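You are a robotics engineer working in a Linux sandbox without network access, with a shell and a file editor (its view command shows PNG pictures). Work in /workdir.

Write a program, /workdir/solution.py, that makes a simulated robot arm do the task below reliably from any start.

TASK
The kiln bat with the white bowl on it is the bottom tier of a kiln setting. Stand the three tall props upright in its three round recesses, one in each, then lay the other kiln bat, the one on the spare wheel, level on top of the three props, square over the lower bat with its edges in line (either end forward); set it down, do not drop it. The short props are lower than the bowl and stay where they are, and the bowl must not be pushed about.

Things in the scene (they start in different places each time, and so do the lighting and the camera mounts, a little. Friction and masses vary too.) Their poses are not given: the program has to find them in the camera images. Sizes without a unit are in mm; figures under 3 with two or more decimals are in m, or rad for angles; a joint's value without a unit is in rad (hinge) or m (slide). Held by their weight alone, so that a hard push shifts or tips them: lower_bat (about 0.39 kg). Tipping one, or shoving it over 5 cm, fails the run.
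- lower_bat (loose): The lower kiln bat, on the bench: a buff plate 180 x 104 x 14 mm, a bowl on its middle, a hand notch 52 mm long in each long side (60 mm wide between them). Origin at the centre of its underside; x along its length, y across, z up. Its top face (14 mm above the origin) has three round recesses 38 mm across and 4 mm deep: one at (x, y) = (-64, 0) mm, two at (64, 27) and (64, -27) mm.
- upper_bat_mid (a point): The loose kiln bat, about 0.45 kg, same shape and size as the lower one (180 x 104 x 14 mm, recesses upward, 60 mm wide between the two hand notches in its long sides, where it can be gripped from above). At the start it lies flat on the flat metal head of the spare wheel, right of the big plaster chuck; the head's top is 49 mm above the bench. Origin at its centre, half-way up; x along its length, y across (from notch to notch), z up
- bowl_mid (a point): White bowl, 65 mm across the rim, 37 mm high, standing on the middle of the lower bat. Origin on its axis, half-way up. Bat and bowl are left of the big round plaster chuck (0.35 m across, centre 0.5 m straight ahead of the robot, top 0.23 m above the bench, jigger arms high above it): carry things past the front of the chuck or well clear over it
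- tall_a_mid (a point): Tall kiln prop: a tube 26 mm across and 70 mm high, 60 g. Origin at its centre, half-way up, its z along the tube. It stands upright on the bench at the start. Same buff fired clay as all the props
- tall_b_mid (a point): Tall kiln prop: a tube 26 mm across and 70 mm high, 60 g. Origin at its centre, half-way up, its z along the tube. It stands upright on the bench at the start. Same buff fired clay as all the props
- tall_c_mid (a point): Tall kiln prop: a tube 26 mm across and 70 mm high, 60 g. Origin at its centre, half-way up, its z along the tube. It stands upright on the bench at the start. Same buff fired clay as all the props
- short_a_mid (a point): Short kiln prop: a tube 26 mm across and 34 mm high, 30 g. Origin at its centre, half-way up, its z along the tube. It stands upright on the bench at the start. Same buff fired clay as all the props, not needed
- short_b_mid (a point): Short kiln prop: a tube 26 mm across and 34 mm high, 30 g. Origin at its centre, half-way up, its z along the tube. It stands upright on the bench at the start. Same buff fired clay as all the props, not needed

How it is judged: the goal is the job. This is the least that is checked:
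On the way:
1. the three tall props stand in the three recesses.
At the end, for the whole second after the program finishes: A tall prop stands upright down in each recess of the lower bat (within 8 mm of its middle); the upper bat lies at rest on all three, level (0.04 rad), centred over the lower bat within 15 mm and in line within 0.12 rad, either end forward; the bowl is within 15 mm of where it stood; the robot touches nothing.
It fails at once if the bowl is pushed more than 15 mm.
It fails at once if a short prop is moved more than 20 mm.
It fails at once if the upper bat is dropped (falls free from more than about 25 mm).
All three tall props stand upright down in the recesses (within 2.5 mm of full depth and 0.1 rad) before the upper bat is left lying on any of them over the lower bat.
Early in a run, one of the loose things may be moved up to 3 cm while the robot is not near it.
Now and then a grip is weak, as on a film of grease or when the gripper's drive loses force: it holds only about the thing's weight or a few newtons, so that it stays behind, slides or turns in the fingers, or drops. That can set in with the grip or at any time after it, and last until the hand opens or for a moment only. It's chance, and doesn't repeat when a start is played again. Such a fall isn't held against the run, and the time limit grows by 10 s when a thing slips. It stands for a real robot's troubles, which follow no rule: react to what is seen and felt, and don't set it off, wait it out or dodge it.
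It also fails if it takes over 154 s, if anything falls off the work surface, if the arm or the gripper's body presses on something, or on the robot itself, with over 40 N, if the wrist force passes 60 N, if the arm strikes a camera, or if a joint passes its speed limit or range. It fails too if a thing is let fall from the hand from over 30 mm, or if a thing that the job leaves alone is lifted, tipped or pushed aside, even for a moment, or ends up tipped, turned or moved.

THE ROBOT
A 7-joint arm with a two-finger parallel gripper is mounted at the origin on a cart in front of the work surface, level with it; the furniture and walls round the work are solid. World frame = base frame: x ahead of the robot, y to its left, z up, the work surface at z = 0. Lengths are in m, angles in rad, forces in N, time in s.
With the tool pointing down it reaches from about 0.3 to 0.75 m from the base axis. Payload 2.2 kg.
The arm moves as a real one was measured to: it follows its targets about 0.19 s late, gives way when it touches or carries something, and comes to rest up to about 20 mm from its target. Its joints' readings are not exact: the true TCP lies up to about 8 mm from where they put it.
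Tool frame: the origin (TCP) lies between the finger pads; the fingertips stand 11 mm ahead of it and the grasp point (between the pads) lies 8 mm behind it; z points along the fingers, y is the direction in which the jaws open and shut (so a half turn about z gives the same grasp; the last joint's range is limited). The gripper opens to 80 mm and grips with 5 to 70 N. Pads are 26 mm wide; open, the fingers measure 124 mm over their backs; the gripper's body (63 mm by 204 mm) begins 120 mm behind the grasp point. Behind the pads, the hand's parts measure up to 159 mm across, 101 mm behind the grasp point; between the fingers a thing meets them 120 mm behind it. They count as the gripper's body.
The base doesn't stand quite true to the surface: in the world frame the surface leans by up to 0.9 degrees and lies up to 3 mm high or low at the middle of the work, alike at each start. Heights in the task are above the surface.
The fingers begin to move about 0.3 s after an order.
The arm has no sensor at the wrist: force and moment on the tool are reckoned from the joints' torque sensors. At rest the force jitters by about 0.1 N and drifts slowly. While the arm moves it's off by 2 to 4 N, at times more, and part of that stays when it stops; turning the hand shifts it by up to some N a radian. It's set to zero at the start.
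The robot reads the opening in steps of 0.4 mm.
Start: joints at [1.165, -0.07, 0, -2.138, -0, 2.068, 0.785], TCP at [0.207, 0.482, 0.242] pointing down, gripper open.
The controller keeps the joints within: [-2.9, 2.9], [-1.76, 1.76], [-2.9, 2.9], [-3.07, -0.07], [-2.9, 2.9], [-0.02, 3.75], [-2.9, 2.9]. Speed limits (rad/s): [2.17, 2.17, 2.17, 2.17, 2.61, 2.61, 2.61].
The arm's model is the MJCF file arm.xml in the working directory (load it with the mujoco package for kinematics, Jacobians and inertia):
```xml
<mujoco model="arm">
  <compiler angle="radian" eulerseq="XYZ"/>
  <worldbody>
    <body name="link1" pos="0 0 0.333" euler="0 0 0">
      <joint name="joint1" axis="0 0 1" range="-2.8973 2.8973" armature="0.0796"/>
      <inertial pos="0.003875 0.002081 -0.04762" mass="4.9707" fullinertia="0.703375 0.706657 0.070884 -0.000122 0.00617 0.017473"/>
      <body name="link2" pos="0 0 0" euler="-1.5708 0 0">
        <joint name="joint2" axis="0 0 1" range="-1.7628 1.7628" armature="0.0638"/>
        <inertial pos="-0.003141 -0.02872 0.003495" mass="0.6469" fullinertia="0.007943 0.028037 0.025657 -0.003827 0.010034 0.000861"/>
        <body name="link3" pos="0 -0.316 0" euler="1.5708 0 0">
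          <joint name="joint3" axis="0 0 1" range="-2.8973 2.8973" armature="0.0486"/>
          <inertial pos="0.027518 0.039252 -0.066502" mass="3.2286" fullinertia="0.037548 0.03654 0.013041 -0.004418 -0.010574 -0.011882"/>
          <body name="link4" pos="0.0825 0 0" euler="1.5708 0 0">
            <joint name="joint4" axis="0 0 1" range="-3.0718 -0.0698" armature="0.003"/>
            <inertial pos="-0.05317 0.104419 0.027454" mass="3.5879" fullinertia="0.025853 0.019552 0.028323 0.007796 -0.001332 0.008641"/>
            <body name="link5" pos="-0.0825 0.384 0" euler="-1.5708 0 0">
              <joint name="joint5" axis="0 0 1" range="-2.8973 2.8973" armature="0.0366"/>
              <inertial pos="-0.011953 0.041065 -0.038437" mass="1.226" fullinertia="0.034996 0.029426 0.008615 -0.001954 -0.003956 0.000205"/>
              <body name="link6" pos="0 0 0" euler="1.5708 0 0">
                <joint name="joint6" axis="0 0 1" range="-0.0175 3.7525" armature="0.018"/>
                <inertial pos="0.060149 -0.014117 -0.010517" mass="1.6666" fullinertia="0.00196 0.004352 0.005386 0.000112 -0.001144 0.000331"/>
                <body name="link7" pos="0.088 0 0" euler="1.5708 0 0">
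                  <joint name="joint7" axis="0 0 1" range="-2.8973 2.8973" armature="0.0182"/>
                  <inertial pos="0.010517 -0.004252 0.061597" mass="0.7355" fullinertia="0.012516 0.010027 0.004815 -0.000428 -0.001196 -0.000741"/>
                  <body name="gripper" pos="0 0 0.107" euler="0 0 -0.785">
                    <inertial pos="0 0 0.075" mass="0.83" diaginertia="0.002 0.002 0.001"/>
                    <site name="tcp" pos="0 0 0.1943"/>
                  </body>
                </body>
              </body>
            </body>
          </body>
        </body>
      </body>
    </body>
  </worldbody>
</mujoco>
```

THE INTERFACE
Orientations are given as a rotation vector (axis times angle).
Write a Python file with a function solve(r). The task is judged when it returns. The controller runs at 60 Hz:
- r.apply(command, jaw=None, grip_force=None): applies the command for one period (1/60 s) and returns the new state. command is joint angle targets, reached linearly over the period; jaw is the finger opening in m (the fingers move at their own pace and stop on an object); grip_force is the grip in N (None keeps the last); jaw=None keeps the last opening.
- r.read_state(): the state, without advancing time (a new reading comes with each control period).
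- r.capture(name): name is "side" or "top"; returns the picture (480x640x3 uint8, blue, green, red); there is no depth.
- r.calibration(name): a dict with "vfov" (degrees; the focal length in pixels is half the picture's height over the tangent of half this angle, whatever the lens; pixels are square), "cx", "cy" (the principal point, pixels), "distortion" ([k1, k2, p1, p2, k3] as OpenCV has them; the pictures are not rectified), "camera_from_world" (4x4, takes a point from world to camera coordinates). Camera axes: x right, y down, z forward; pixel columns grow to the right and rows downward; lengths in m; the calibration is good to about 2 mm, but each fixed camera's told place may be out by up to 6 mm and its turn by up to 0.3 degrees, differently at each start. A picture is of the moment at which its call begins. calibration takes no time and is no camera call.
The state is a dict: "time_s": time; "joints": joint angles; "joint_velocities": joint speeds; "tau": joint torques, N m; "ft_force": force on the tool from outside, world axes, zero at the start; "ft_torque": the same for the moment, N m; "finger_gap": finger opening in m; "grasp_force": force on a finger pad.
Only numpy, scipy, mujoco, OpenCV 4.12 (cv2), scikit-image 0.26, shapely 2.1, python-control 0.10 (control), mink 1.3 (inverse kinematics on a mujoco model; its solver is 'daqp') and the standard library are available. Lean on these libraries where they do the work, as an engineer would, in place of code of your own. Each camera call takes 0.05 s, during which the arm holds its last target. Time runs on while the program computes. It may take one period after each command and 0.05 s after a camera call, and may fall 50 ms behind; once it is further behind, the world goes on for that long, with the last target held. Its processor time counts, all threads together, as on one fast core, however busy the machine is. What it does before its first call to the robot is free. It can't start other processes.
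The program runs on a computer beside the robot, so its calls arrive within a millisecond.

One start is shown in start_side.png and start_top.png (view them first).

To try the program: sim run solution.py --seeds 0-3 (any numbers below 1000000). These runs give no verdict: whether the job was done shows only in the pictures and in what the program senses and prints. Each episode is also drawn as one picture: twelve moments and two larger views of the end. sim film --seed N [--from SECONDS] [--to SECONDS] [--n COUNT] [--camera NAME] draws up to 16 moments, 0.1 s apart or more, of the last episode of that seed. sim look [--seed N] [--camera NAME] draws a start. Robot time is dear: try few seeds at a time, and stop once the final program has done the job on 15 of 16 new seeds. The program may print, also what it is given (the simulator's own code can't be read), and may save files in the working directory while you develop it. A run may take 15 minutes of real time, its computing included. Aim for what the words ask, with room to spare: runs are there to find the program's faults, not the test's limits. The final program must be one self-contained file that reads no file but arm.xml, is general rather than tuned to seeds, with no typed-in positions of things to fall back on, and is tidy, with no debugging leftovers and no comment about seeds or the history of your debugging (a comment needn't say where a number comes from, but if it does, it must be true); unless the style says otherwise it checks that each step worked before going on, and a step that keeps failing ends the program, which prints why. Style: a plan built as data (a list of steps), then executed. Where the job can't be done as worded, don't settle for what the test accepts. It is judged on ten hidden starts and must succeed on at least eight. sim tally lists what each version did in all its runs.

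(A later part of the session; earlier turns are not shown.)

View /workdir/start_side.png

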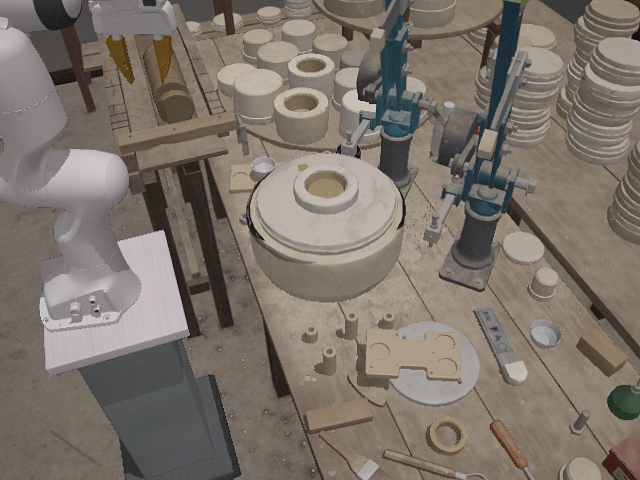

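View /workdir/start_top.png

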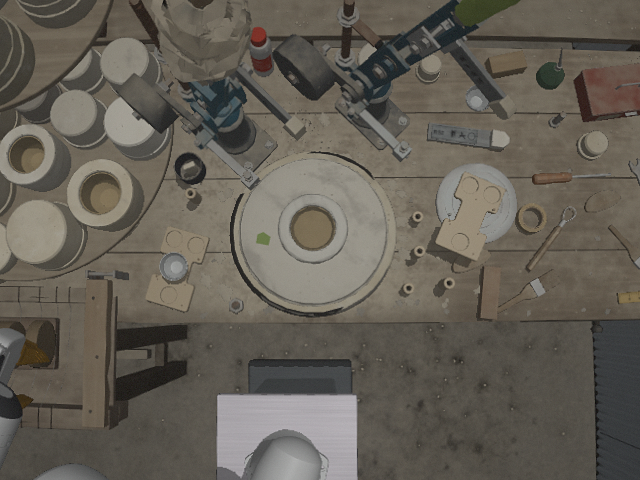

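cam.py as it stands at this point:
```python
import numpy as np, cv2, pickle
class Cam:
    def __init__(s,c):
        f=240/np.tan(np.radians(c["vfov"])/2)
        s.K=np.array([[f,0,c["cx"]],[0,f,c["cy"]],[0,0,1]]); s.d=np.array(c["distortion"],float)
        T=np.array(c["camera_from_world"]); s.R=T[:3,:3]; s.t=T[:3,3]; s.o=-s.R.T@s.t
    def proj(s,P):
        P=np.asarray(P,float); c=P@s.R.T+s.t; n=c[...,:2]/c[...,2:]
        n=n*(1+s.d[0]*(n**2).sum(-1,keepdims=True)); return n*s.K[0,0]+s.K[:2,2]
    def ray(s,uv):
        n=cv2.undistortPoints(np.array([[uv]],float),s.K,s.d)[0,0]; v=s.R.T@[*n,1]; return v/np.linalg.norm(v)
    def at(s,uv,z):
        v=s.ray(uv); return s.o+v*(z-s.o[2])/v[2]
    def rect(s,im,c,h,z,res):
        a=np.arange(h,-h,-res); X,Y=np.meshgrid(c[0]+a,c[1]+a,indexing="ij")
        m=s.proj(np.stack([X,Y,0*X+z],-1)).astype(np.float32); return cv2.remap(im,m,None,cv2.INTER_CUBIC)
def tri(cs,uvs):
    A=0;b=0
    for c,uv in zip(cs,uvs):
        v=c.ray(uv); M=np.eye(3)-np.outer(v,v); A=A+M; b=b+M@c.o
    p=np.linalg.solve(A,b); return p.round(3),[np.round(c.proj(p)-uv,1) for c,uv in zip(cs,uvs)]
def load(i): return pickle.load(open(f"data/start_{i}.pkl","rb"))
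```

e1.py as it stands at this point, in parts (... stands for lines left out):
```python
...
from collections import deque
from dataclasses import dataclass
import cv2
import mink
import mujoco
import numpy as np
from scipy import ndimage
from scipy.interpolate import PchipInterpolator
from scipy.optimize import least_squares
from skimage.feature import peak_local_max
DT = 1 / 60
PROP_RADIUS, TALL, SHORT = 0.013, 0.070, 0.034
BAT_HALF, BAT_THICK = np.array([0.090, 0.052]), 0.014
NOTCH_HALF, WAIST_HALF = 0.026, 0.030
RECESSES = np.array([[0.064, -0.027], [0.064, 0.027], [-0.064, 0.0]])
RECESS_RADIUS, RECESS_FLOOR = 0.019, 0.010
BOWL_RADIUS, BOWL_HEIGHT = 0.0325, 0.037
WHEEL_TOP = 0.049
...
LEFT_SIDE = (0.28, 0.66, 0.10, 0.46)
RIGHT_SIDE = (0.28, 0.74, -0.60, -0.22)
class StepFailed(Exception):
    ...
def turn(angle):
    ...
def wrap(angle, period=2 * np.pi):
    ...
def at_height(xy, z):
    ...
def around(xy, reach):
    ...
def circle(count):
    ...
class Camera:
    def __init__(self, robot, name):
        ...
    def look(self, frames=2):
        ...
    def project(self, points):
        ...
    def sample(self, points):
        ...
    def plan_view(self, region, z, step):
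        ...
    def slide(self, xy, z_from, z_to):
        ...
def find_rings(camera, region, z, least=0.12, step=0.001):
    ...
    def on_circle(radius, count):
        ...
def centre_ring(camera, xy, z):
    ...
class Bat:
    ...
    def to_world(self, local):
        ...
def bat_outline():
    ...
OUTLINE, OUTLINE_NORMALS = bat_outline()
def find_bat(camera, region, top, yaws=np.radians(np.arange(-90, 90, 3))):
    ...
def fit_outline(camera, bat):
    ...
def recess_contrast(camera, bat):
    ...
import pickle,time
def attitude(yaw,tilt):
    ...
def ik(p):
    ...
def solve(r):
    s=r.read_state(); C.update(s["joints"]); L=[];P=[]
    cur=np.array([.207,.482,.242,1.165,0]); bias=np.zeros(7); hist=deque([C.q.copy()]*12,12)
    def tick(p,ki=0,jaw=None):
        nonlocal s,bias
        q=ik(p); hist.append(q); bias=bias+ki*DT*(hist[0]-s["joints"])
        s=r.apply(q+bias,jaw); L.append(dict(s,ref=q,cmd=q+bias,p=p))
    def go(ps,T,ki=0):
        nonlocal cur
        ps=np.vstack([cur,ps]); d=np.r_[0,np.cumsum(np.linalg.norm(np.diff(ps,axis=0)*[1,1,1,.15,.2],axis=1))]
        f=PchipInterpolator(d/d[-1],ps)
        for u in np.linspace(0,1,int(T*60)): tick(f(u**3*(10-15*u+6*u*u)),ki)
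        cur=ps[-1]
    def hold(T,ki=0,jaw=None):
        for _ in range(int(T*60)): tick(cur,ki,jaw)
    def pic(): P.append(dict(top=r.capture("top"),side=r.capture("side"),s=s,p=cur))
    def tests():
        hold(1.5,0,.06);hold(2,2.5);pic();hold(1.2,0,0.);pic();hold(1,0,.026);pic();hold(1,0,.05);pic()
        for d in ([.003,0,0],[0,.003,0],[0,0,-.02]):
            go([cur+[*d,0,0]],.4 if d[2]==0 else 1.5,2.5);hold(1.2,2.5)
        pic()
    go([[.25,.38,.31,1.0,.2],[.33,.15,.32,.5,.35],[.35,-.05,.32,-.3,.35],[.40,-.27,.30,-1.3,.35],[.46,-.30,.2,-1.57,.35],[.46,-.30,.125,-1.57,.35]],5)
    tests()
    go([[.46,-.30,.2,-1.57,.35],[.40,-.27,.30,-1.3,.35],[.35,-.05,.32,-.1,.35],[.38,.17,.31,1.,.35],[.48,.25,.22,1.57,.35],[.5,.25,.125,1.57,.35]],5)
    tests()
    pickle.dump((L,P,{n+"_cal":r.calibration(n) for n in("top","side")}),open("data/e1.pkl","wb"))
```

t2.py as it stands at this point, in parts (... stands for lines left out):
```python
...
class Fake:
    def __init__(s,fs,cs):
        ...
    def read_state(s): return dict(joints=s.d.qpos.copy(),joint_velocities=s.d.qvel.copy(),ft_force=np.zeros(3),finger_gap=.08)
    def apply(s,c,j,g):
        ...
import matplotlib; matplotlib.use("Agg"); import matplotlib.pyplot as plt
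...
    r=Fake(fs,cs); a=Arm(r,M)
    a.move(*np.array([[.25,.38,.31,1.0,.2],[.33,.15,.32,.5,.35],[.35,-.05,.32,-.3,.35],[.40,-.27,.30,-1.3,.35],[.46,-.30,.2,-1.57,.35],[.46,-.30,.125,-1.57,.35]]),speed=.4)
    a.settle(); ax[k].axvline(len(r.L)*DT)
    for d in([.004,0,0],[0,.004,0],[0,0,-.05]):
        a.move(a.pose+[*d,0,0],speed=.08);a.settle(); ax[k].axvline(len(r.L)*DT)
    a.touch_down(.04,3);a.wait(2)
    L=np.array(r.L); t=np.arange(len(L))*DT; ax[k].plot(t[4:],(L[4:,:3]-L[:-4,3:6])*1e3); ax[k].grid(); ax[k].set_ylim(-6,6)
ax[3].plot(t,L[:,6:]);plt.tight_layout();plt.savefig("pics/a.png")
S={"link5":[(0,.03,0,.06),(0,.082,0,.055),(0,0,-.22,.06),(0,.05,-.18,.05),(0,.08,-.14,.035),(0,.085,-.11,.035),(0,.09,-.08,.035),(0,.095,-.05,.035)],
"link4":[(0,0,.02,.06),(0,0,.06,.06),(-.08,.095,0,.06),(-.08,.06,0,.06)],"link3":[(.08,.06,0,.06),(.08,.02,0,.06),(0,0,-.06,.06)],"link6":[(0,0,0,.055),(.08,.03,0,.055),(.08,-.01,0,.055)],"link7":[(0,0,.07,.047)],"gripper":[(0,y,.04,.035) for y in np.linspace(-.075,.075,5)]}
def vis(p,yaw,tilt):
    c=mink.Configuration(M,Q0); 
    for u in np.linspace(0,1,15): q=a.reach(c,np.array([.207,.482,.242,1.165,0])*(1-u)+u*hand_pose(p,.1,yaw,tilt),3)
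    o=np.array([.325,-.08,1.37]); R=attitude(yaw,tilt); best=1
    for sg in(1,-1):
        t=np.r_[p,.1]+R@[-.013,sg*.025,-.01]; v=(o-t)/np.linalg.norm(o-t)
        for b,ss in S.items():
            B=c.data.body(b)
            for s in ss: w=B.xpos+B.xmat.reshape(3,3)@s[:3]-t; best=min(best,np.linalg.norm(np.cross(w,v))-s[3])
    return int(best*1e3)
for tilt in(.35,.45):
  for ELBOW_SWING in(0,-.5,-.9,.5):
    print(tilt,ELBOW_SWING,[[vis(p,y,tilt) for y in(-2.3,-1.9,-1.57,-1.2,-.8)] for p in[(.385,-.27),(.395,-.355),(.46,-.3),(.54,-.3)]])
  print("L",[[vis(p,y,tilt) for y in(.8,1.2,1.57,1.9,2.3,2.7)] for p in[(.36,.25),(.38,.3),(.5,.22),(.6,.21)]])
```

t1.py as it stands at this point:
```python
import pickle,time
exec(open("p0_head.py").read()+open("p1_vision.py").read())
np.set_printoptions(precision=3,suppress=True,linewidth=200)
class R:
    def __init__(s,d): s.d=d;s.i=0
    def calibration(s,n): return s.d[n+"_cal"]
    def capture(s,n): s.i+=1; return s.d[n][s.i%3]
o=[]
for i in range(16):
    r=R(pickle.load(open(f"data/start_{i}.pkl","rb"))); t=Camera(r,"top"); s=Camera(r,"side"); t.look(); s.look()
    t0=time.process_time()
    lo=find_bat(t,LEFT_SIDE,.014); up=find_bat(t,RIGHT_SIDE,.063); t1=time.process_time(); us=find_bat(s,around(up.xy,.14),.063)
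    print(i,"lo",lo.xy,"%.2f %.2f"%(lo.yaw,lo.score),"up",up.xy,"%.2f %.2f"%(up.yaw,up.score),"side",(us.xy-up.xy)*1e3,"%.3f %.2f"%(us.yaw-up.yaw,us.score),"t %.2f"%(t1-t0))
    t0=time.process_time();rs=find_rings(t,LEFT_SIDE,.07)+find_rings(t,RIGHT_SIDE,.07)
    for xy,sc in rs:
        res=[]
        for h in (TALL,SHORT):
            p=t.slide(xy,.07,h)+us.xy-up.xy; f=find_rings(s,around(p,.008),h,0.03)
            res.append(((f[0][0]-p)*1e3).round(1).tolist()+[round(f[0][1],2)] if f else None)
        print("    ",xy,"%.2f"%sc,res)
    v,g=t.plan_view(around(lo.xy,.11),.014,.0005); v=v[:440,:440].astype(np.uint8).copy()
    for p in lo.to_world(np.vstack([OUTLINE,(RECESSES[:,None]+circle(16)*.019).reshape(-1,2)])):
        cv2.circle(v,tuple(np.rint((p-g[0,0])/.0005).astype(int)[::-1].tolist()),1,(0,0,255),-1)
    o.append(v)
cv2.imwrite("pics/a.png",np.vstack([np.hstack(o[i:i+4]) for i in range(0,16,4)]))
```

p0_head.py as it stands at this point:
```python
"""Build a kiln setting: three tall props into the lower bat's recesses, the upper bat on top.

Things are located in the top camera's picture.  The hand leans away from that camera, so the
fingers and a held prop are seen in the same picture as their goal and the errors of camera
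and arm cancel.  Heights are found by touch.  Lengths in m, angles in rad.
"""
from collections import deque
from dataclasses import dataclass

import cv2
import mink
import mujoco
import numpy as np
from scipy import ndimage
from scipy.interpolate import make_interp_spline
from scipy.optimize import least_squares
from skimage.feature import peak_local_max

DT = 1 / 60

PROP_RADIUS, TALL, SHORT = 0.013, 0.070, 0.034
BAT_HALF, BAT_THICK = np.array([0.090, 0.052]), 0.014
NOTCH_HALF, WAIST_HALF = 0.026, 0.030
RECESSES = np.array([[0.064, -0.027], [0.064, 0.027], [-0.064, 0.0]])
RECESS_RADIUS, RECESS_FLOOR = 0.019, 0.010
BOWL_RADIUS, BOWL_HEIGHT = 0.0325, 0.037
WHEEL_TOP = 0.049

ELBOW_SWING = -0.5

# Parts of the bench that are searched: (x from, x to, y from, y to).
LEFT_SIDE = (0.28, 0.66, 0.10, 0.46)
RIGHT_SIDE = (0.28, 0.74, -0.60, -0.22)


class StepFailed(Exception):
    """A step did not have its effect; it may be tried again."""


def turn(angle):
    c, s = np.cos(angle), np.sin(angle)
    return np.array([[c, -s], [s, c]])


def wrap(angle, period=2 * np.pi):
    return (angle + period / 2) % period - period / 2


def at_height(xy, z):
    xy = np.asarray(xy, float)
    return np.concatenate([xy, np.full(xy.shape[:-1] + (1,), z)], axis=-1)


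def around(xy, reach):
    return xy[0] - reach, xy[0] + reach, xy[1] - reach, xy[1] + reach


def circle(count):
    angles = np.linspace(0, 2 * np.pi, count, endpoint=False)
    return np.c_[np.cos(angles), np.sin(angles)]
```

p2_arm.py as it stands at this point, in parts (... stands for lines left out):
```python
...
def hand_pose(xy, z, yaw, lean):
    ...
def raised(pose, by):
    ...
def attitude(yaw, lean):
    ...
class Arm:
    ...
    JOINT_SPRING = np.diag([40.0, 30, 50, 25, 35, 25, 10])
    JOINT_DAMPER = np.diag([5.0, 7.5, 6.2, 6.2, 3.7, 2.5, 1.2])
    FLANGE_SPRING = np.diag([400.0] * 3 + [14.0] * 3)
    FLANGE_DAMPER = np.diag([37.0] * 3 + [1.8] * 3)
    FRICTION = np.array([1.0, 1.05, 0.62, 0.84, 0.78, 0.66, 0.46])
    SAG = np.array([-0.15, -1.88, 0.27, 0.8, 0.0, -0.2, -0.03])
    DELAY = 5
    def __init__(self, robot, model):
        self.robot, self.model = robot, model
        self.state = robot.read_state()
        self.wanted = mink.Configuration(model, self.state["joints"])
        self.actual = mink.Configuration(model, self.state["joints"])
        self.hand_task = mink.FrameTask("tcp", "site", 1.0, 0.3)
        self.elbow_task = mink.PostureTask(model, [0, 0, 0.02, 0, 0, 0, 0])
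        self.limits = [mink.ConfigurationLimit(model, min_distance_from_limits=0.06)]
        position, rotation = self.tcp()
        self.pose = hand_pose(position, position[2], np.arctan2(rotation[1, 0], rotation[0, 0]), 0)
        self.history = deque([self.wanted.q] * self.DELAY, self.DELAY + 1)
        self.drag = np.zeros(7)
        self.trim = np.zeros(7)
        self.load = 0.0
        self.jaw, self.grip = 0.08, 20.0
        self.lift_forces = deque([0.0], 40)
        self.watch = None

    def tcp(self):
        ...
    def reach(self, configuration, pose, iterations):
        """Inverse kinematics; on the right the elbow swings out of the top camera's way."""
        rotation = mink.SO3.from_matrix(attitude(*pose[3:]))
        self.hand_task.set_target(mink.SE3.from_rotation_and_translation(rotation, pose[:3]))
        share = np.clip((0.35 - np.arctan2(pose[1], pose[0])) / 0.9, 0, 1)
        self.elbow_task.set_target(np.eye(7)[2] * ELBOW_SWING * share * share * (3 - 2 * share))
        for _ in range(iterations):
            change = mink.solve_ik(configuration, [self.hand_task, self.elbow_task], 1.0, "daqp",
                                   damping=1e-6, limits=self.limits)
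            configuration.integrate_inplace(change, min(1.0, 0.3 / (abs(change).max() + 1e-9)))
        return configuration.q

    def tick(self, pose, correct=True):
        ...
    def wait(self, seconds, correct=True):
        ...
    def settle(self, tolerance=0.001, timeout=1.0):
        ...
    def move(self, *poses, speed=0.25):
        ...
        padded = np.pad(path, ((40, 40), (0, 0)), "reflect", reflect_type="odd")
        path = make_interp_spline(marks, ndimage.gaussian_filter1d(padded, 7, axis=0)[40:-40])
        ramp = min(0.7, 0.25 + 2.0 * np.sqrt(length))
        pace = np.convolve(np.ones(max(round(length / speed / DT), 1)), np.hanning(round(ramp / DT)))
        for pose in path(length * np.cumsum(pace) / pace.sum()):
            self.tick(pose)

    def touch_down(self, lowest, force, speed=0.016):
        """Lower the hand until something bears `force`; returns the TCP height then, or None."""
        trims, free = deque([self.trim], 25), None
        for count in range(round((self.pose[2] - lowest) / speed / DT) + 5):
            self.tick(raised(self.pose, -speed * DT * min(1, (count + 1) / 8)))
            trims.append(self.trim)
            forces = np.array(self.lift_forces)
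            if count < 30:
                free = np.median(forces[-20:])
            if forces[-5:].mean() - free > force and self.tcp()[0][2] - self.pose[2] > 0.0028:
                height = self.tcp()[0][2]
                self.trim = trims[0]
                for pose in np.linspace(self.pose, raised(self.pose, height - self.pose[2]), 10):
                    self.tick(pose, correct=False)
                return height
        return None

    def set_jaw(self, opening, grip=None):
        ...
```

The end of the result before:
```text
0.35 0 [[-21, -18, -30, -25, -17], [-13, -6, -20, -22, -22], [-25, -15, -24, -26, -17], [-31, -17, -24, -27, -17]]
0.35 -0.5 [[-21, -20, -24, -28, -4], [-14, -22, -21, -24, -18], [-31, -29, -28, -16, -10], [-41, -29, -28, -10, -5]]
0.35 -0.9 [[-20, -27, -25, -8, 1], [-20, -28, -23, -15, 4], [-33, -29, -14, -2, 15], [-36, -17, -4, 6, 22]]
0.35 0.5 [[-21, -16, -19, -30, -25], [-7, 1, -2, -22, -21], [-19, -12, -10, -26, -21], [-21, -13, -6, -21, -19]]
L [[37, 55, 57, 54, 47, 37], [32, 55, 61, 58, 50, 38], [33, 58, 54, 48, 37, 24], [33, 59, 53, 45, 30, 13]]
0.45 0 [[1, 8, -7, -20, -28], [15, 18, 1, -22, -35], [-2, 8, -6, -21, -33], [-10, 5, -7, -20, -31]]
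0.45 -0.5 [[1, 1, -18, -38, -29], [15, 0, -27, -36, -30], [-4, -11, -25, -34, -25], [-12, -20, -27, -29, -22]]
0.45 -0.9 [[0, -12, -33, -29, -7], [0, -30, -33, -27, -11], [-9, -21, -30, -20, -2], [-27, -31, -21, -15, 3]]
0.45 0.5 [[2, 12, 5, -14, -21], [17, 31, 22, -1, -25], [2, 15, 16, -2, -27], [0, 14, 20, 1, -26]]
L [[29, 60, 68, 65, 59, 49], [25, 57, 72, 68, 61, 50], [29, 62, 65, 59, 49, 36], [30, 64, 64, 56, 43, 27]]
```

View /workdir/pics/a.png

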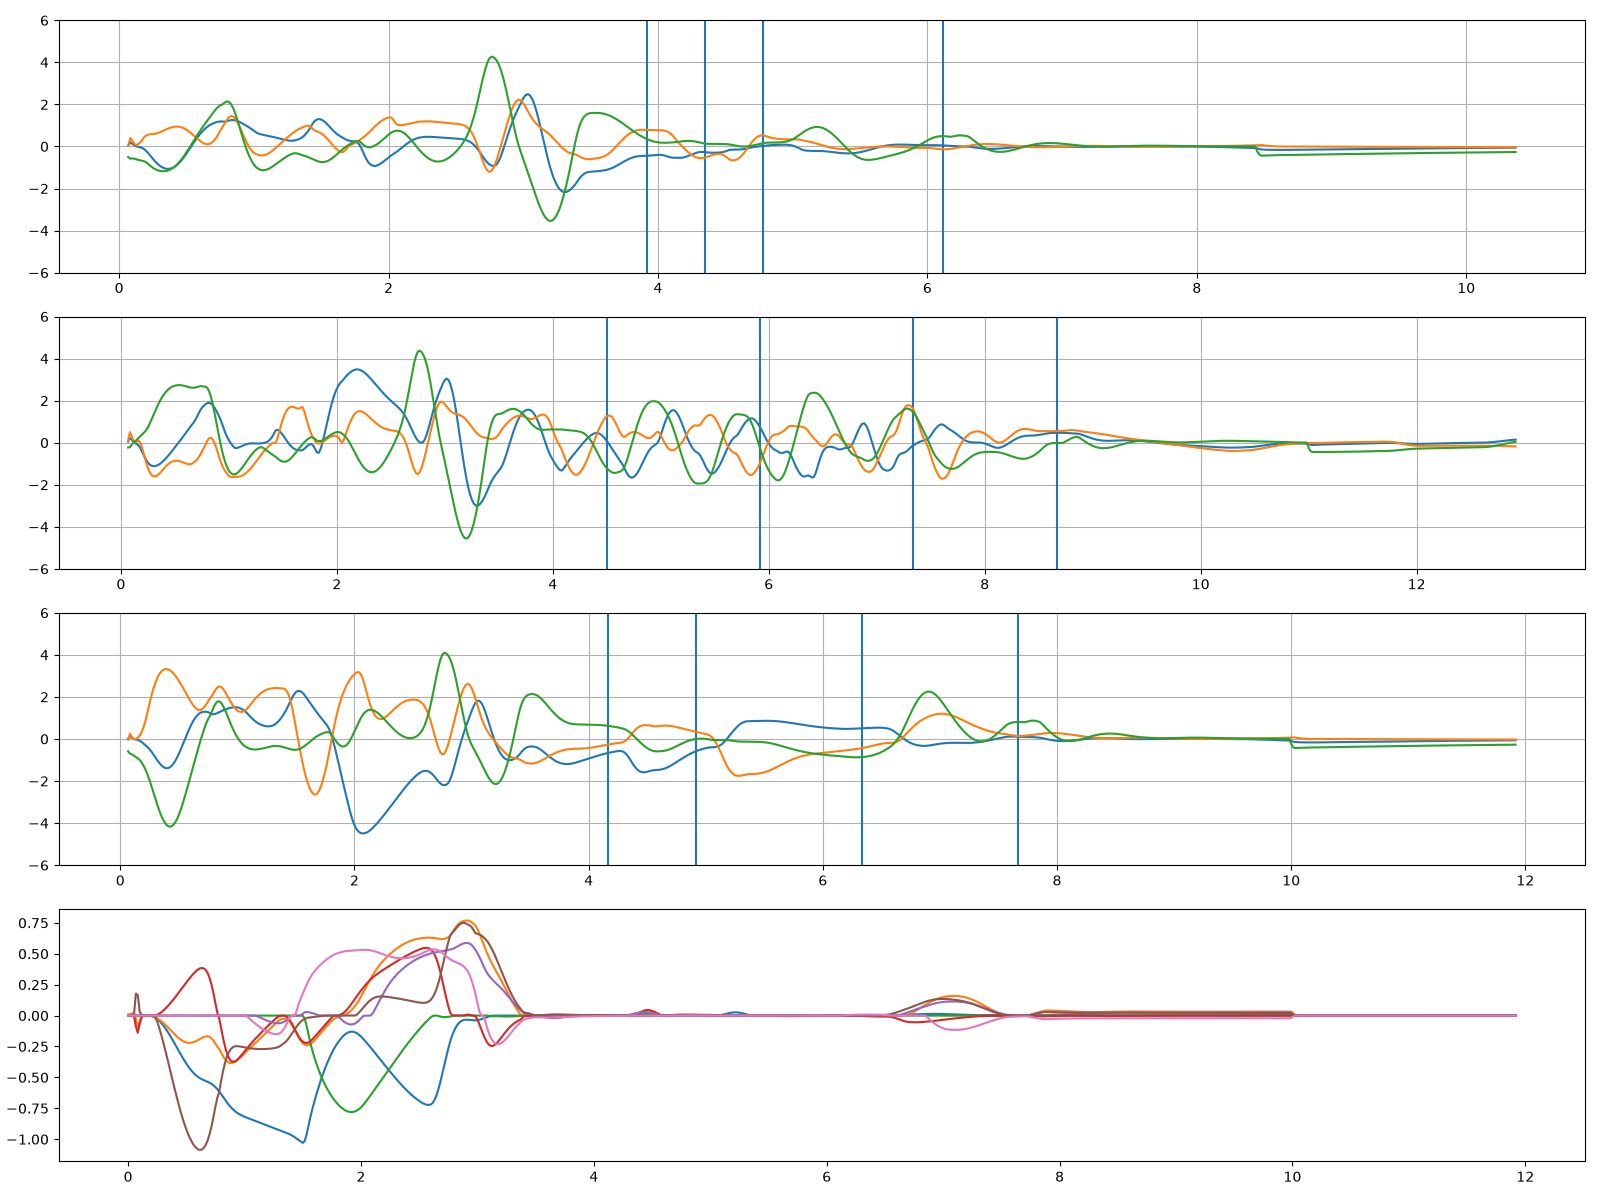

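```bash
cd /workdir; cat > a3.py <<'E'
exec(open("e1.py").read())
np.set_printoptions(precision=2,suppress=True,linewidth=200)
import shapely
L,P,cal=pickle.load(open("data/e1.pkl","rb"))
def fk(q): D.qpos[:]=q; mujoco.mj_kinematics(M,D); return D.site_xpos[0].copy(),D.site_xmat[0].reshape(3,3).copy()
class R:
    def calibration(s,n): return cal[n+"_cal"]
from skimage.measure import find_contours
obs=[];ims=[]
for k,(ps,n) in enumerate([(P[5:],"top"),(P[5:],"side"),(P[:5],"side")]):
    c=Camera(R(),n)
    for p in ps:
        x,Rm=fk(p["s"]["joints"]); im=p[n].astype(float); o=(im[...,2]-im[...,0])/(im[...,2]+im[...,0]+10); u=c.project(x)
        pts=np.vstack([q for q in find_contours(o,.45 if n=="top" else .27) if len(q)>60])[:,::-1]; pts=pts[np.linalg.norm(pts-u,axis=1)<(26 if k<2 else 14)]
        obs.append((k,c,x,Rm,p["s"]["finger_gap"],pts))
    u=u.astype(int); ims.append(cv2.resize(np.clip(o*300,0,255)[u[1]-50:u[1]+40,u[0]-50:u[0]+40],None,fx=6,fy=6,interpolation=0))
Z=[11,-10,-40,-70,-105]
def res(p):
    out=[]
    for k,c,x,Rm,g,pts in obs:
        w=np.interp(Z,[-105,11],[p[6],p[5]])
        poly=shapely.union_all([shapely.MultiPoint(c.project(x+np.array([[a*wi,s*(g*500+b*t),z] for z,t,wi in zip(Z,p,w) for a in(1,-1) for b in(0,1)])@Rm.T/1e3)+p[7+2*k:9+2*k]).convex_hull.buffer(.1) for s in(1,-1)])
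        out.append(shapely.distance(poly.boundary,shapely.points(pts))*np.where(shapely.contains_xy(poly,*pts.T),-1,1))
    return np.concatenate(out+[(p[:7]-p0[:7])*.3])
p0=np.r_[2,9,19,27,33,13,13,2,1,1,2,1,2.]
f=least_squares(res,p0,loss="cauchy",f_scale=.5,diff_step=1e-2); print(f.x,np.median(abs(f.fun)))
cv2.imwrite("pics/a.png",np.hstack(ims))
E
python a3.py
sed -i 's/^for tilt in(.35,.45):/for tilt in(.3,.6,.7):/; s/in(0,-.5,-.9,.5)/in(0,)/' t2.py; python t2.py
python - <<'E'
from cam import *
d=load(0); c=Cam(d["top_cal"]); s=Cam(d["side_cal"])
T=lambda x,y:np.array([90+x/4-.375,y/4-.375]); S=lambda x,y:np.array([100+x/4-.375,20+(y-960)/4-.375])
print(tri([c,s],[T(1725,430),S(1580,1400)]),tri([c,s],[T(1540,170),S(1700,1060)]))
E
```

View /workdir/pics/a.png

```text
[ 1.55 13.23 25.63 27.   45.89  9.29 10.41  2.44  1.46  0.96  4.69  1.34  4.61] 0.3076584634792593
0.3 0 [[-35, -31, -27, -28, -9], [-25, -16, -28, -25, -18], [-31, -30, -30, -28, -14], [-35, -31, -28, -24, -12]]
L [[28, 43, 51, 48, 41, 31], [36, 52, 56, 52, 44, 32], [37, 49, 48, 42, 31, 17], [36, 54, 47, 39, 23, 6]]
0.6 0 [[44, 45, 26, -7, -31], [59, 53, 28, -4, -25], [40, 45, 27, -5, -29], [30, 42, 28, -6, -40]]
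L [[28, 67, 82, 80, 75, 66], [24, 64, 85, 83, 76, 66], [29, 70, 80, 75, 66, 54], [31, 74, 79, 72, 60, 46]]
0.7 0 [[74, 68, 43, 11, -13], [79, 71, 45, 12, -20], [69, 68, 44, 11, -15], [59, 65, 45, 7, -40]]
L [[33, 75, 90, 88, 83, 76], [28, 72, 93, 90, 85, 76], [32, 79, 88, 84, 75, 65], [43, 83, 88, 81, 70, 57]]
(array([ 0.644, -0.372,  0.497]), [array([-0.7,  1.4]), array([ 1.6, -0.6])]) (array([ 0.725, -0.29 ,  0.573]), [array([ 2.7, -5.4]), array([-5.4,  2.3])])
[ WARN:0@2.447] global loadsave.cpp:1063 imwrite_ Unsupported depth image for selected encoder is fallbacked to CV_8U.
```

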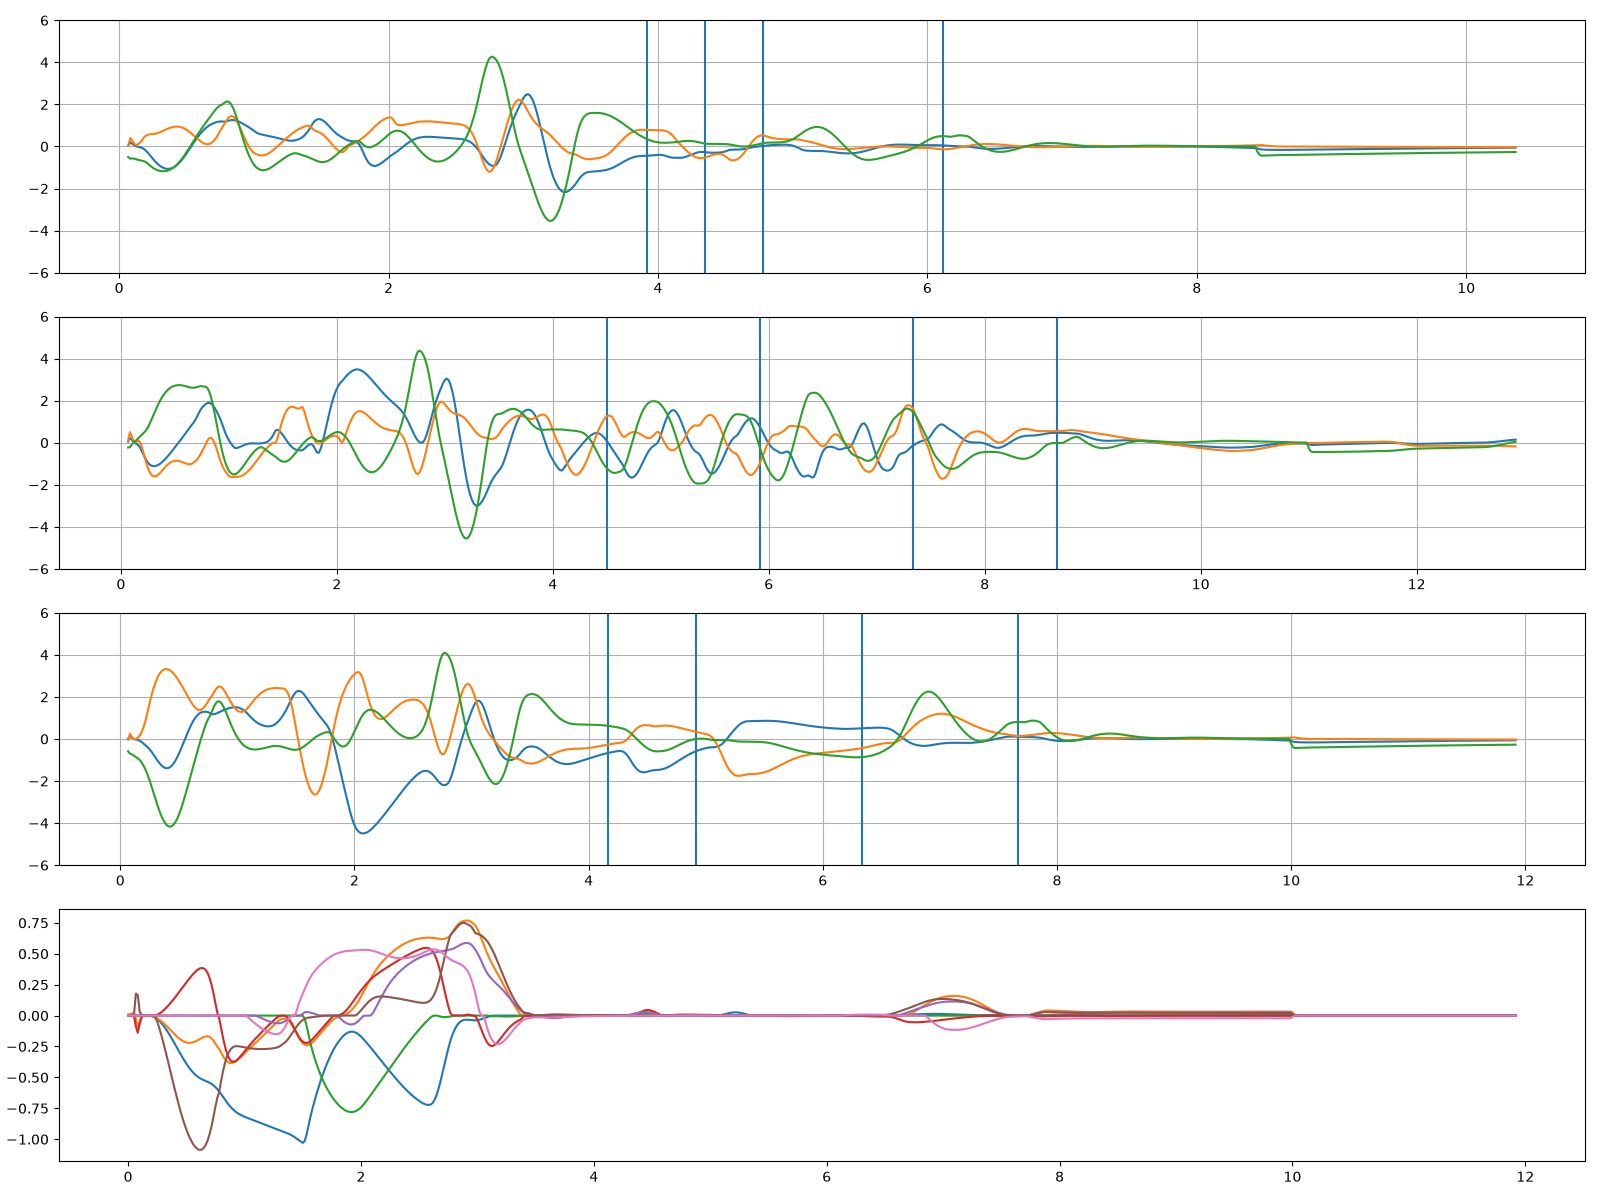

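```bash
cd /workdir; python - <<'E'
import re
s=open("p0_head.py").read()
s=s.replace("ELBOW_SWING = -0.5\n",'''BAT_WEIGHT = 4.4

# A finger's sections from the tip backwards: (z in the tool frame, thickness).
FINGER = [(0.011, 0.002), (-0.010, 0.013), (-0.040, 0.025), (-0.070, 0.031), (-0.109, 0.040)]

PROP_LEAN = 0.3             # lean of the hand while it holds an upright prop
PROP_GRIP_DEPTH = 0.016     # TCP below the top of the prop
PROP_JAW, PROP_GRIP = 0.046, 35.0
BAT_JAW, BAT_GRIP = 0.080, 65.0
LOOK_HEIGHT, CARRY_HEIGHT, CROSSING_HEIGHT = 0.125, 0.170, 0.295
TRAVEL_SPEED = 0.45
''')
open("p0_head.py","w").write(s)
s=open("p2_arm.py").read()
s=re.sub(r"        share = np.clip.*\n.*\n","",s).replace('"""Inverse kinematics; on the right the elbow swings out of the top camera\'s way."""','"""Inverse kinematics, with the elbow kept upright."""')
s=s.replace("        self.limits =","        self.elbow_task.set_target(np.zeros(7))\n        self.limits =").replace("speed=0.016","speed=0.018")
open("p2_arm.py","w").write(s)
E
cat >> p1_vision.py <<'E'
def find_fingers(camera, position, rotation, gap):
    """Where the orange fingers are seen less where the joints put them; None if not seen."""
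    step, half, search = 0.001, 48, 24
    view, grid = camera.plan_view(around(position, (half + search) * step), position[2], step)
    blue, red = view[..., 0], view[..., 2]
    orange = np.clip(((red - blue) / (red + blue + 10) - 0.33) / 0.24, 0, 1)
    shape = np.zeros((2 * half + 1, 2 * half + 1), np.uint8)
    for side in (1, -1):
        corners = position + np.array([(x, side * (gap / 2 + y), z) for z, thickness in FINGER
                                       for y in (0, thickness) for x in (-0.01, 0.01)]) @ rotation.T
        cells = (camera.slide(corners[:, :2], corners[:, 2:], position[2]) - position[:2]) / step
        hull = cv2.convexHull(np.rint((cells[:, ::-1] + half) * 16).astype(np.int32))
        cv2.fillConvexPoly(shape, hull, 1, shift=4)
    tips = cv2.circle(np.zeros_like(shape), (half, half), half, 1, -1)
    misfit = cv2.matchTemplate(orange, shape.astype(np.float32), cv2.TM_SQDIFF, mask=tips)
    least, _, (j, i), _ = cv2.minMaxLoc(misfit)
    dbg("fingers", least / (shape * tips).sum(), (grid[i + half, j + half] - position[:2]) * 1e3)
    if least > 0.4 * (shape * tips).sum():
        return None
    return grid[i + half, j + half] - position[:2]


E
cat > p3_room.py <<'E'
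# ---------------------------------------------------------------- room for the hand

def post(xy, radius, top):
    """Distance function of an upright cylinder that stands on the bench."""
    def distance(points):
        gaps = np.c_[np.linalg.norm(points[:, :2] - xy, axis=1) - radius, points[:, 2] - top]
        return np.linalg.norm(np.maximum(gaps, 0), axis=1) + np.minimum(gaps.max(axis=1), 0)
    return distance


def block(xy, yaw, half, top):
    """Distance function of a box that stands on the bench."""
    def distance(points):
        gaps = np.c_[abs((points[:, :2] - xy) @ turn(yaw)) - half, points[:, 2] - top]
        return np.linalg.norm(np.maximum(gaps, 0), axis=1) + np.minimum(gaps.max(axis=1), 0)
    return distance


def rod(start, end, radius):
    """Distance function of a capsule."""
    start, axis = np.array(start), np.subtract(end, start)

    def distance(points):
        share = np.clip((points - start) @ axis / (axis @ axis), 0, 1)
        return np.linalg.norm(points - start - share[:, None] * axis, axis=1) - radius
    return distance


# Keep-out shapes round the workshop's fixed furniture, triangulated from the two cameras.
CHUCK = (0.50, -0.062)
FURNITURE = [
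    post(CHUCK, 0.178, 0.16), post(CHUCK, 0.155, 0.19), post(CHUCK, 0.075, 0.23),
    rod((0.60, 0.066, 0.205), (0.70, 0.17, 0.205), 0.025),      # jigger tool arms
    rod((0.656, -0.245, 0.205), (0.76, -0.145, 0.205), 0.025),
    rod((0.606, -0.045, 0.52), (0.72, 0.07, 0.57), 0.028),      # jigger handles
    rod((0.642, -0.368, 0.50), (0.75, -0.26, 0.57), 0.028),
    rod((0.725, 0.27, 0.24), (0.745, 0.25, 0.24), 0.07),        # counterweight
    post((0.662, 0.222), 0.033, 0.068),                         # black cup
    post((0.596, 0.415), 0.078, 0.115),                         # nearest mould
    block((0.25, 0.42), 0, (0.18, 0.05), 0.115),                # beam and clamp
    block((0.38, -0.462), 0, (0.062, 0.022), 0.03),             # wooden block
]

# The way from one side of the bench to the other, high over the front of the chuck.
CROSSING = [(0.38, -0.31), (0.36, -0.062), (0.38, 0.19)]


def on_left(xy):
    return bool(xy[1] > CHUCK[1])


def hand_spheres(opening):
    """Fingers, body and wrist as rows of (x, y, z, radius) in the tool frame."""
    heights, thicknesses = np.array(FINGER[::-1]).T
    fingers = [(x, side * (opening / 2 + y), z, 0)
               for z in np.linspace(heights[0], heights[-1], 13)
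               for y in (0, np.interp(z, heights, thicknesses) + 0.003)
               for x in (-0.013, 0, 0.013) for side in (1, -1)]
    body = [(x, y, z, 0.008) for x in (-0.032, 0, 0.032) for y in np.linspace(-0.102, 0.102, 11)
            for z in (-0.128, -0.16, -0.194)]
    wrist = [(0, 0, z, 0.058) for z in (-0.23, -0.28, -0.34)]
    return np.array(fingers + body + wrist)


def clearance(pose, spheres, obstacles):
    centres = pose[:3] + spheres[:, :3] @ attitude(*pose[3:]).T
    return min((distance(centres) - spheres[:, 3]).min() for distance in obstacles)


def roomiest(xy, z, yaws, usual, lean, opening, obstacles):
    """The hand pose at a place that leaves most room, there and just above it."""
    spheres = hand_spheres(opening)

    def merit(pose):
        room = min(clearance(raised(pose, up), spheres, obstacles) for up in (0, 0.04, 0.08))
        return min(room, 0.022) - 0.004 * abs(pose[3] - usual)
    dbg("room", np.array([merit(hand_pose(xy, z, yaw, lean)) * 1e3 for yaw in yaws]).astype(int))
    return max((hand_pose(xy, z, yaw, lean) for yaw in yaws), key=merit)


E
cat > p4_job.py <<'E'
# ---------------------------------------------------------------- the job

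SEATED_TOP = RECESS_FLOOR + TALL


@dataclass(eq=False)
class Prop:
    xy: np.ndarray
    top: float


class Job:
    """What is known of the scene, in the top camera's frame, and the actions that change it."""

    def __init__(self, robot, model):
        self.top, self.side = Camera(robot, "top"), Camera(robot, "side")
        self.arm = Arm(robot, model)
        self.lookout = self.arm.pose.copy()
        self.lower = self.upper = None
        self.props = []
        self.hand_offsets = {}

    # -- looking

    def survey(self):
        """Find everything anew, with the arm out of the way."""
        self.top.look()
        self.side.look()
        self.lower = find_bat(self.top, LEFT_SIDE, BAT_THICK)
        self.upper = find_bat(self.top, RIGHT_SIDE, WHEEL_TOP + BAT_THICK)
        if self.lower is None or self.upper is None:
            raise StepFailed("a bat is not to be seen")
        again = find_bat(self.side, around(self.upper.xy, 0.14), self.upper.top, [self.upper.yaw])
        self.side_offset = again.xy - self.upper.xy if again else np.zeros(2)
        rings = [xy for region in (LEFT_SIDE, RIGHT_SIDE)
                 for xy, _ in find_rings(self.top, region, TALL, 0.48)]
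        if len(rings) < 5:
            raise StepFailed("not all props are to be seen")
        rings.sort(key=self.tallness)
        self.props = ([Prop(self.top.slide(xy, TALL, SHORT), SHORT) for xy in rings[:2]]
                      + [Prop(xy, TALL) for xy in rings[2:]])
        dbg("survey", self.lower, self.upper, self.props)

    def tallness(self, xy):
        """Positive if the side camera sees a tall prop here, negative if short, nought if hidden."""
        def score(height):
            place = self.top.slide(xy, TALL, height) + self.side_offset
            return max((s for _, s in find_rings(self.side, around(place, 0.008), height, 0.02)),
                       default=0)
        return score(TALL) - score(SHORT)

    def refind(self, bat):
        """The bat in the latest top picture, near where it was last; None if not seen."""
        return find_bat(self.top, around(bat.xy, 0.15), bat.top,
                        bat.yaw + np.radians(np.arange(-18, 19, 3)))

    def follow_props(self):
        """Bring up to date the places of the props that show in the latest top picture."""
        for prop in self.props:
            for xy, _ in find_rings(self.top, around(prop.xy, 0.036), prop.top, 0.4):
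                if min(self.props, key=lambda other: np.linalg.norm(other.xy - xy)) is prop:
                    prop.xy = xy
                    break

    def ring_near(self, xy, z, reach):
        rings = find_rings(self.top, around(xy, reach), z, 0.2)
        dbg("ring", [((p - xy) * 1e3, round(s, 2)) for p, s in rings])
        return rings[0][0] if rings else None

    def hand_offset(self, xy):
        """Seen less reckoned place of the hand, as measured nearest to xy."""
        nearest = min(self.hand_offsets, key=lambda place: np.linalg.norm(xy[:2] - place))
        return self.hand_offsets[nearest]

    def aimed(self, pose):
        """The pose to order so that the top camera sees the hand at `pose`."""
        return pose - [*self.hand_offset(pose), 0, 0, 0]

    def sight_hand(self, xy):
        """Hold the fingers in view above a place and measure the hand's offset there."""
        yaw, lean = (2.0, 0.45) if on_left(xy) else (-2.0, 0.6)
        self.arm.jaw = PROP_JAW
        self.travel(hand_pose(xy, LOOK_HEIGHT, yaw, lean))
        self.arm.settle(0.003)
        self.top.look()
        offset = find_fingers(self.top, *self.arm.tcp(), self.arm.state["finger_gap"])
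        if offset is not None:
            self.hand_offsets[tuple(xy)] = offset
        elif not self.hand_offsets:
            raise StepFailed("the fingers are not to be seen")

    def recess(self, index):
        return self.lower.to_world(RECESSES[index])

    def seated(self, index):
        """The tall prop that stands down in a recess, or None."""
        return next((prop for prop in self.props if prop.top == SEATED_TOP
                     and np.linalg.norm(prop.xy - self.recess(index)) < 0.0065), None)

    def obstacles(self, apart_from=None):
        return (FURNITURE + [post(self.lower.xy, BOWL_RADIUS, BAT_THICK + BOWL_HEIGHT + 0.01)]
                + [block(bat.xy, bat.yaw, BAT_HALF, bat.top) for bat in (self.lower, self.upper)]
                + [post(p.xy, PROP_RADIUS, p.top + 0.005) for p in self.props if p is not apart_from])

    # -- moving

    def travel(self, goal, height=LOOK_HEIGHT):
        """Rise to `height`, cross the chuck if need be, and come down onto the goal."""
        start = self.arm.pose
        way = [raised(pose, max(height - pose[2], 0)) for pose in (start, goal)]
        if on_left(start) != on_left(goal):
            gates = CROSSING if on_left(goal) else CROSSING[::-1]
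            way[1:1] = [hand_pose(xy, CROSSING_HEIGHT, *(start + share * (goal - start))[3:])
                        for xy, share in zip(gates, (0.15, 0.5, 0.85))]
        elif start is self.lookout or goal is self.lookout or start[0] < 0.3:
            way.insert(1, hand_pose((0.38, 0.28), self.lookout[2], *(start + goal)[3:] / 2))
        self.arm.move(*way, goal, speed=TRAVEL_SPEED)

    def grasp(self, width, force):
        gap = self.arm.set_jaw(0.0, force)
        dbg("grasp", gap, self.arm.state["grasp_force"])
        if abs(gap - width) > 0.004:
            raise StepFailed(f"the fingers closed to {gap * 1000:.0f} mm, not {width * 1000:.0f} mm")
        self.arm.wait(0.1, correct=False)

    def check_held(self, width):
        if abs(self.arm.state["finger_gap"] - width) > 0.004:
            raise StepFailed("it slipped out of the fingers")

    # -- props

    def set_prop(self, index):
        seated = [self.seated(i) for i in range(len(RECESSES))]
        spare = [prop for prop in self.props if prop.top >= TALL and prop not in seated]
        if not spare:
            raise StepFailed("no tall prop is left standing")
        prop = min(spare, key=lambda p: (not on_left(p.xy), p.xy[0] + p.xy[1]))
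        self.pick_prop(prop)
        self.seat_prop(index)

    def pick_prop(self, prop):
        arm = self.arm
        self.sight_hand(prop.xy)
        self.follow_props()
        if not on_left(prop.xy):
            self.lower = self.refind(self.lower) or self.lower
        xy = self.ring_near(prop.xy, prop.top, 0.034)
        if xy is None:
            raise StepFailed("the prop is not where it was")
        prop.xy = xy
        yaws = np.arange(1.0, 3.5, 0.1) if on_left(xy) else np.arange(-2.5, 0.1, 0.1)
        grip = self.aimed(roomiest(xy, prop.top - PROP_GRIP_DEPTH, yaws, arm.pose[3], PROP_LEAN,
                                   PROP_JAW, self.obstacles(prop)))
        dbg("grip", grip)
        arm.move(raised(grip, 0.05))
        arm.move(grip, speed=0.08)
        arm.settle()
        self.grasp(2 * PROP_RADIUS, PROP_GRIP)
        self.props.remove(prop)
        arm.move(raised(grip, 0.045), speed=0.15)
        self.check_held(2 * PROP_RADIUS)

    def seat_prop(self, index):
        arm, hover, release_gap = self.arm, 0.028, 0.040
        seat = self.aimed(roomiest(self.recess(index), SEATED_TOP - PROP_GRIP_DEPTH,
                                   np.arange(0.9, 2.35, 0.1), 1.5, PROP_LEAN, release_gap,
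                                   self.obstacles()))
        dbg("seat", seat)
        self.travel(raised(seat, hover), CARRY_HEIGHT)
        arm.settle()
        self.check_held(2 * PROP_RADIUS)
        self.top.look()
        bat = self.refind(self.lower)
        dbg("bat", bat and ((bat.xy - self.lower.xy) * 1e3, bat.yaw - self.lower.yaw, bat.score))
        position = arm.tcp()[0]
        ring = self.ring_near(position[:2] + self.hand_offset(position),
                              position[2] + PROP_GRIP_DEPTH, 0.018)
        if ring is None:
            raise StepFailed("the prop is not to be seen in the fingers")
        for _ in range(3):
            above = arm.pose.copy()
            above[:2] = arm.tcp()[0][:2] + self.recess(index) - ring
            arm.move(above, speed=0.06)
            arm.settle()
            height = arm.touch_down(seat[2] - 0.025, 2.5)
            dbg("touch", height and (height - seat[2]) * 1e3)
            self.check_held(2 * PROP_RADIUS)
            self.top.look()
            ring = self.ring_near(self.recess(index), SEATED_TOP, 0.018)
            if height is None or ring is None:
                raise StepFailed("the prop did not come down on the bat")
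            if np.linalg.norm(ring - self.recess(index)) < 0.0035:
                break
            arm.move(raised(arm.pose, 0.018), speed=0.06)
        else:
            raise StepFailed("the prop does not go into the recess")
        self.hand_offsets[tuple(ring)] = ring - arm.tcp()[0][:2]
        arm.set_jaw(release_gap)
        arm.move(raised(arm.pose, LOOK_HEIGHT - seat[2]), speed=0.1)
        self.top.look()
        ring = self.ring_near(self.recess(index), SEATED_TOP, 0.018)
        if ring is None:
            raise StepFailed("the prop did not stay standing")
        self.props.append(Prop(ring, SEATED_TOP))
        self.follow_props()
        self.upper = self.refind(self.upper) or self.upper

    # -- upper bat

    def lay_bat(self):
        self.pick_bat()
        self.place_bat()

    def pick_bat(self):
        arm, bat = self.arm, self.upper
        grip = self.aimed(hand_pose(bat.xy, bat.top - BAT_THICK + FINGER[0][0],
                                    wrap(bat.yaw, np.pi), 0))
        arm.jaw = BAT_JAW
        self.travel(raised(grip, 0.034), 0.11)
        arm.settle()
        self.top.look()
        self.lower = self.refind(self.lower) or self.lower
        self.follow_props()
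        dbg("seated", [self.seated(i) and (self.seated(i).xy - self.recess(i)) * 1e3 for i in range(3)])
        if not all(self.seated(i) for i in range(len(RECESSES))):
            raise StepFailed("a prop has left its recess")
        height = arm.touch_down(grip[2] - 0.02, 2.5)
        dbg("wheel", height and (height - grip[2]) * 1e3)
        if height is None:
            raise StepFailed("the fingers did not find what the bat lies on")
        arm.move(raised(arm.pose, 0.0015))
        arm.settle(0.0007, 0.5)
        self.grasp(2 * WAIST_HALF, BAT_GRIP)
        arm.load = BAT_WEIGHT
        arm.move(raised(arm.pose, 0.025), speed=0.06)
        self.check_held(2 * WAIST_HALF)

    def place_bat(self):
        arm, lower = self.arm, self.lower
        rest = self.aimed(hand_pose(lower.xy, SEATED_TOP + FINGER[0][0] + 0.0015,
                                    wrap(lower.yaw, np.pi), 0))
        self.travel(raised(rest, 0.024), 0.15)
        arm.settle()
        self.check_held(2 * WAIST_HALF)
        self.top.look()
        self.side.look()
        seen = self.refind(Bat(lower.xy, lower.yaw, SEATED_TOP + 0.024 + BAT_THICK))
        dbg("held bat", seen and ((seen.xy - lower.xy) * 1e3, seen.yaw - lower.yaw, seen.score))
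        height = arm.touch_down(rest[2] - 0.02, BAT_WEIGHT)
        dbg("touch", height and (height - rest[2]) * 1e3)
        if height is None:
            raise StepFailed("the bat did not come down on the props")
        arm.load = 0.0
        arm.set_jaw(BAT_JAW)
        arm.move(raised(arm.pose, 0.04), speed=0.08)
        self.travel(self.lookout, CARRY_HEIGHT)
        arm.settle(0.003)
        self.top.look()
        self.side.look()
        seen = self.refind(Bat(lower.xy, lower.yaw, SEATED_TOP + BAT_THICK))
        dbg("FINAL", seen and ((seen.xy - lower.xy) * 1e3, seen.yaw - lower.yaw, seen.score))


def solve(r):
    job = Job(r, mujoco.MjModel.from_xml_path("arm.xml"))
    try:
        job.survey()
        for i in range(3):
            job.set_prop(i)
        job.lay_bat()
    except StepFailed as e:
        print("FAILED", e)
E
cat > p9_dev.py <<'E'


import pickle, time, traceback
np.set_printoptions(precision=3, suppress=True, linewidth=200, legacy="1.25")
class Rec:
    def __init__(s, r): s.r=r; s.L=[]; s.P=[]; s.E=[]; s.t=0
    def apply(s,c,j=None,g=None):
        st=s.r.apply(c,j,g); s.t=st["time_s"]; s.L.append(dict(st,cmd=c,jaw=j,grip=g)); return st
    def read_state(s): return s.r.read_state()
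    def calibration(s,n): return s.r.calibration(n)
    def capture(s,n):
        im=s.r.capture(n)
        if not(s.P and s.P[-1][:2]==(s.t,n)): s.P.append((s.t,n,im,len(s.L)))
        return im
def dbg(*a):
    print("%.1f"%REC.t,*a); REC.E.append((REC.t,a[0]))
_solve=solve
def solve(r):
    global REC
    REC=Rec(r)
    try: _solve(REC)
    except Exception: print(traceback.format_exc())
    finally:
        k=time.time_ns(); print("LOG",k)
        pickle.dump((REC.L,REC.P,REC.E,CAL),open(f"data/r_{k}.pkl","wb"))
CAL={}
def _cal(s,n): CAL[n]=s.r.calibration(n); return CAL[n]
Rec.calibration=_cal
E
cat > go.sh <<'E'
cd /workdir
cat p[0-4]_*.py | grep -v '^ *dbg(' > solution.py
cat p[0-4]_*.py p9_dev.py $2 > dev.py
sim run dev.py --seeds $1 > out.txt
awk '/^seed [0-9]+:/{s=$2} /LOG/{print s,$2}' out.txt | tr -d : | while read s k; do mv data/r_$k.pkl data/run_$s.pkl; done
cat out.txt >> all.txt
E
bash go.sh 8-9; cat out.txt
```

```text
seed 8: ran (22.87 s, 0.57 s of it while the program computed)
  peaks (forces smoothed over 0.04 s; joint_speed as a share of its limit): {'wrist_N': 5.38, 'joint_speed': 0.87}
  printed:
    0.0 survey Bat(xy=array([0.433, 0.288]), yaw=0.36680245996462535, top=0.014, score=0.7513123750686646) Bat(xy=array([ 0.544, -0.426]), yaw=-0.3217502103772161, top=0.063, score=0.8047908544540405) [Prop(xy=array([ 0.388, -0.368]), top=0.034), Prop(xy=array([ 0.462, -0.302]), top=0.034), Prop(xy=array([0.613, 0.206]), top=0.07), Prop(xy=array([ 0.545, -0.305]), top=0.07), Prop(xy=array([ 0.381, -0.284]), top=0.07)]
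    2.6 fingers 0.08290523152494635 [-4. -5.]
    2.6 ring [(array([-0.013,  0.   ]), 0.47)]
    2.6 room [-58 -65 -70 -73 -77 -71 -67 -60 -53 -52 -47 -46 -42 -35 -26 -17 -14 -12 -10  -8  -6  -5 -11 -18 -24]
    2.6 grip [0.617 0.211 0.054 3.1   0.3  ]
    6.3 grasp 0.023312 34.98024791479111
    7.3 room [5 5 5 6 6 7 7 6 5 3 2 2 2 3 5]
    7.3 seat [0.506 0.29  0.064 1.4   0.3  ]
    10.0 bat (array([0.16 , 0.358]), -0.002052517748131477, 0.4910076856613159)
    10.0 ring [(array([0.809, 3.666]), 0.53)]
    12.5 touch 2.150549139365326
    12.5 ring [(array([0.494, 0.412]), 0.59)]
    14.5 ring [(array([-2.02 , -2.102]), 0.89)]
    18.3 fingers 0.11047512065010388 [-1.  0.]
    18.3 ring [(array([-0.001, -0.002]), 1.06)]
    18.3 room [ 19  20  20  21  21  21  21  21  20  20  19  19  19  18  14   8   0  -6 -11 -15 -18 -19 -23 -30 -36 -39]
    18.3 grip [ 0.382 -0.284  0.054 -2.     0.3  ]
    21.6 grasp 0.021432 34.99701663851738
    FAILED the fingers closed to 21 mm, not 26 mm
    LOG 1799188433178337041
seed 9: ran (3.97 s, 0.42 s of it while the program computed)
  peaks (forces smoothed over 0.04 s; joint_speed as a share of its limit): {'wrist_N': 2.97, 'joint_speed': 0.5}
  printed:
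    0.0 survey Bat(xy=array([0.462, 0.264]), yaw=0.3550489776053548, top=0.014, score=0.7330832481384277) Bat(xy=array([ 0.55 , -0.423]), yaw=-0.4576809205083309, top=0.063, score=0.8147100210189819) [Prop(xy=array([ 0.408, -0.353]), top=0.034), Prop(xy=array([ 0.557, -0.305]), top=0.034), Prop(xy=array([0.612, 0.219]), top=0.07), Prop(xy=array([ 0.47 , -0.296]), top=0.07), Prop(xy=array([ 0.386, -0.271]), top=0.07)]
    2.6 fingers 0.10731590129161263 [ 4. -1.]
    2.6 ring []
    FAILED the prop is not where it was
    LOG 1799188413572115098
seed 8 drawn, picture: /workdir/pics/film_19_8.png
seed 9 drawn, picture: /workdir/pics/film_19_9.png
2 run
```

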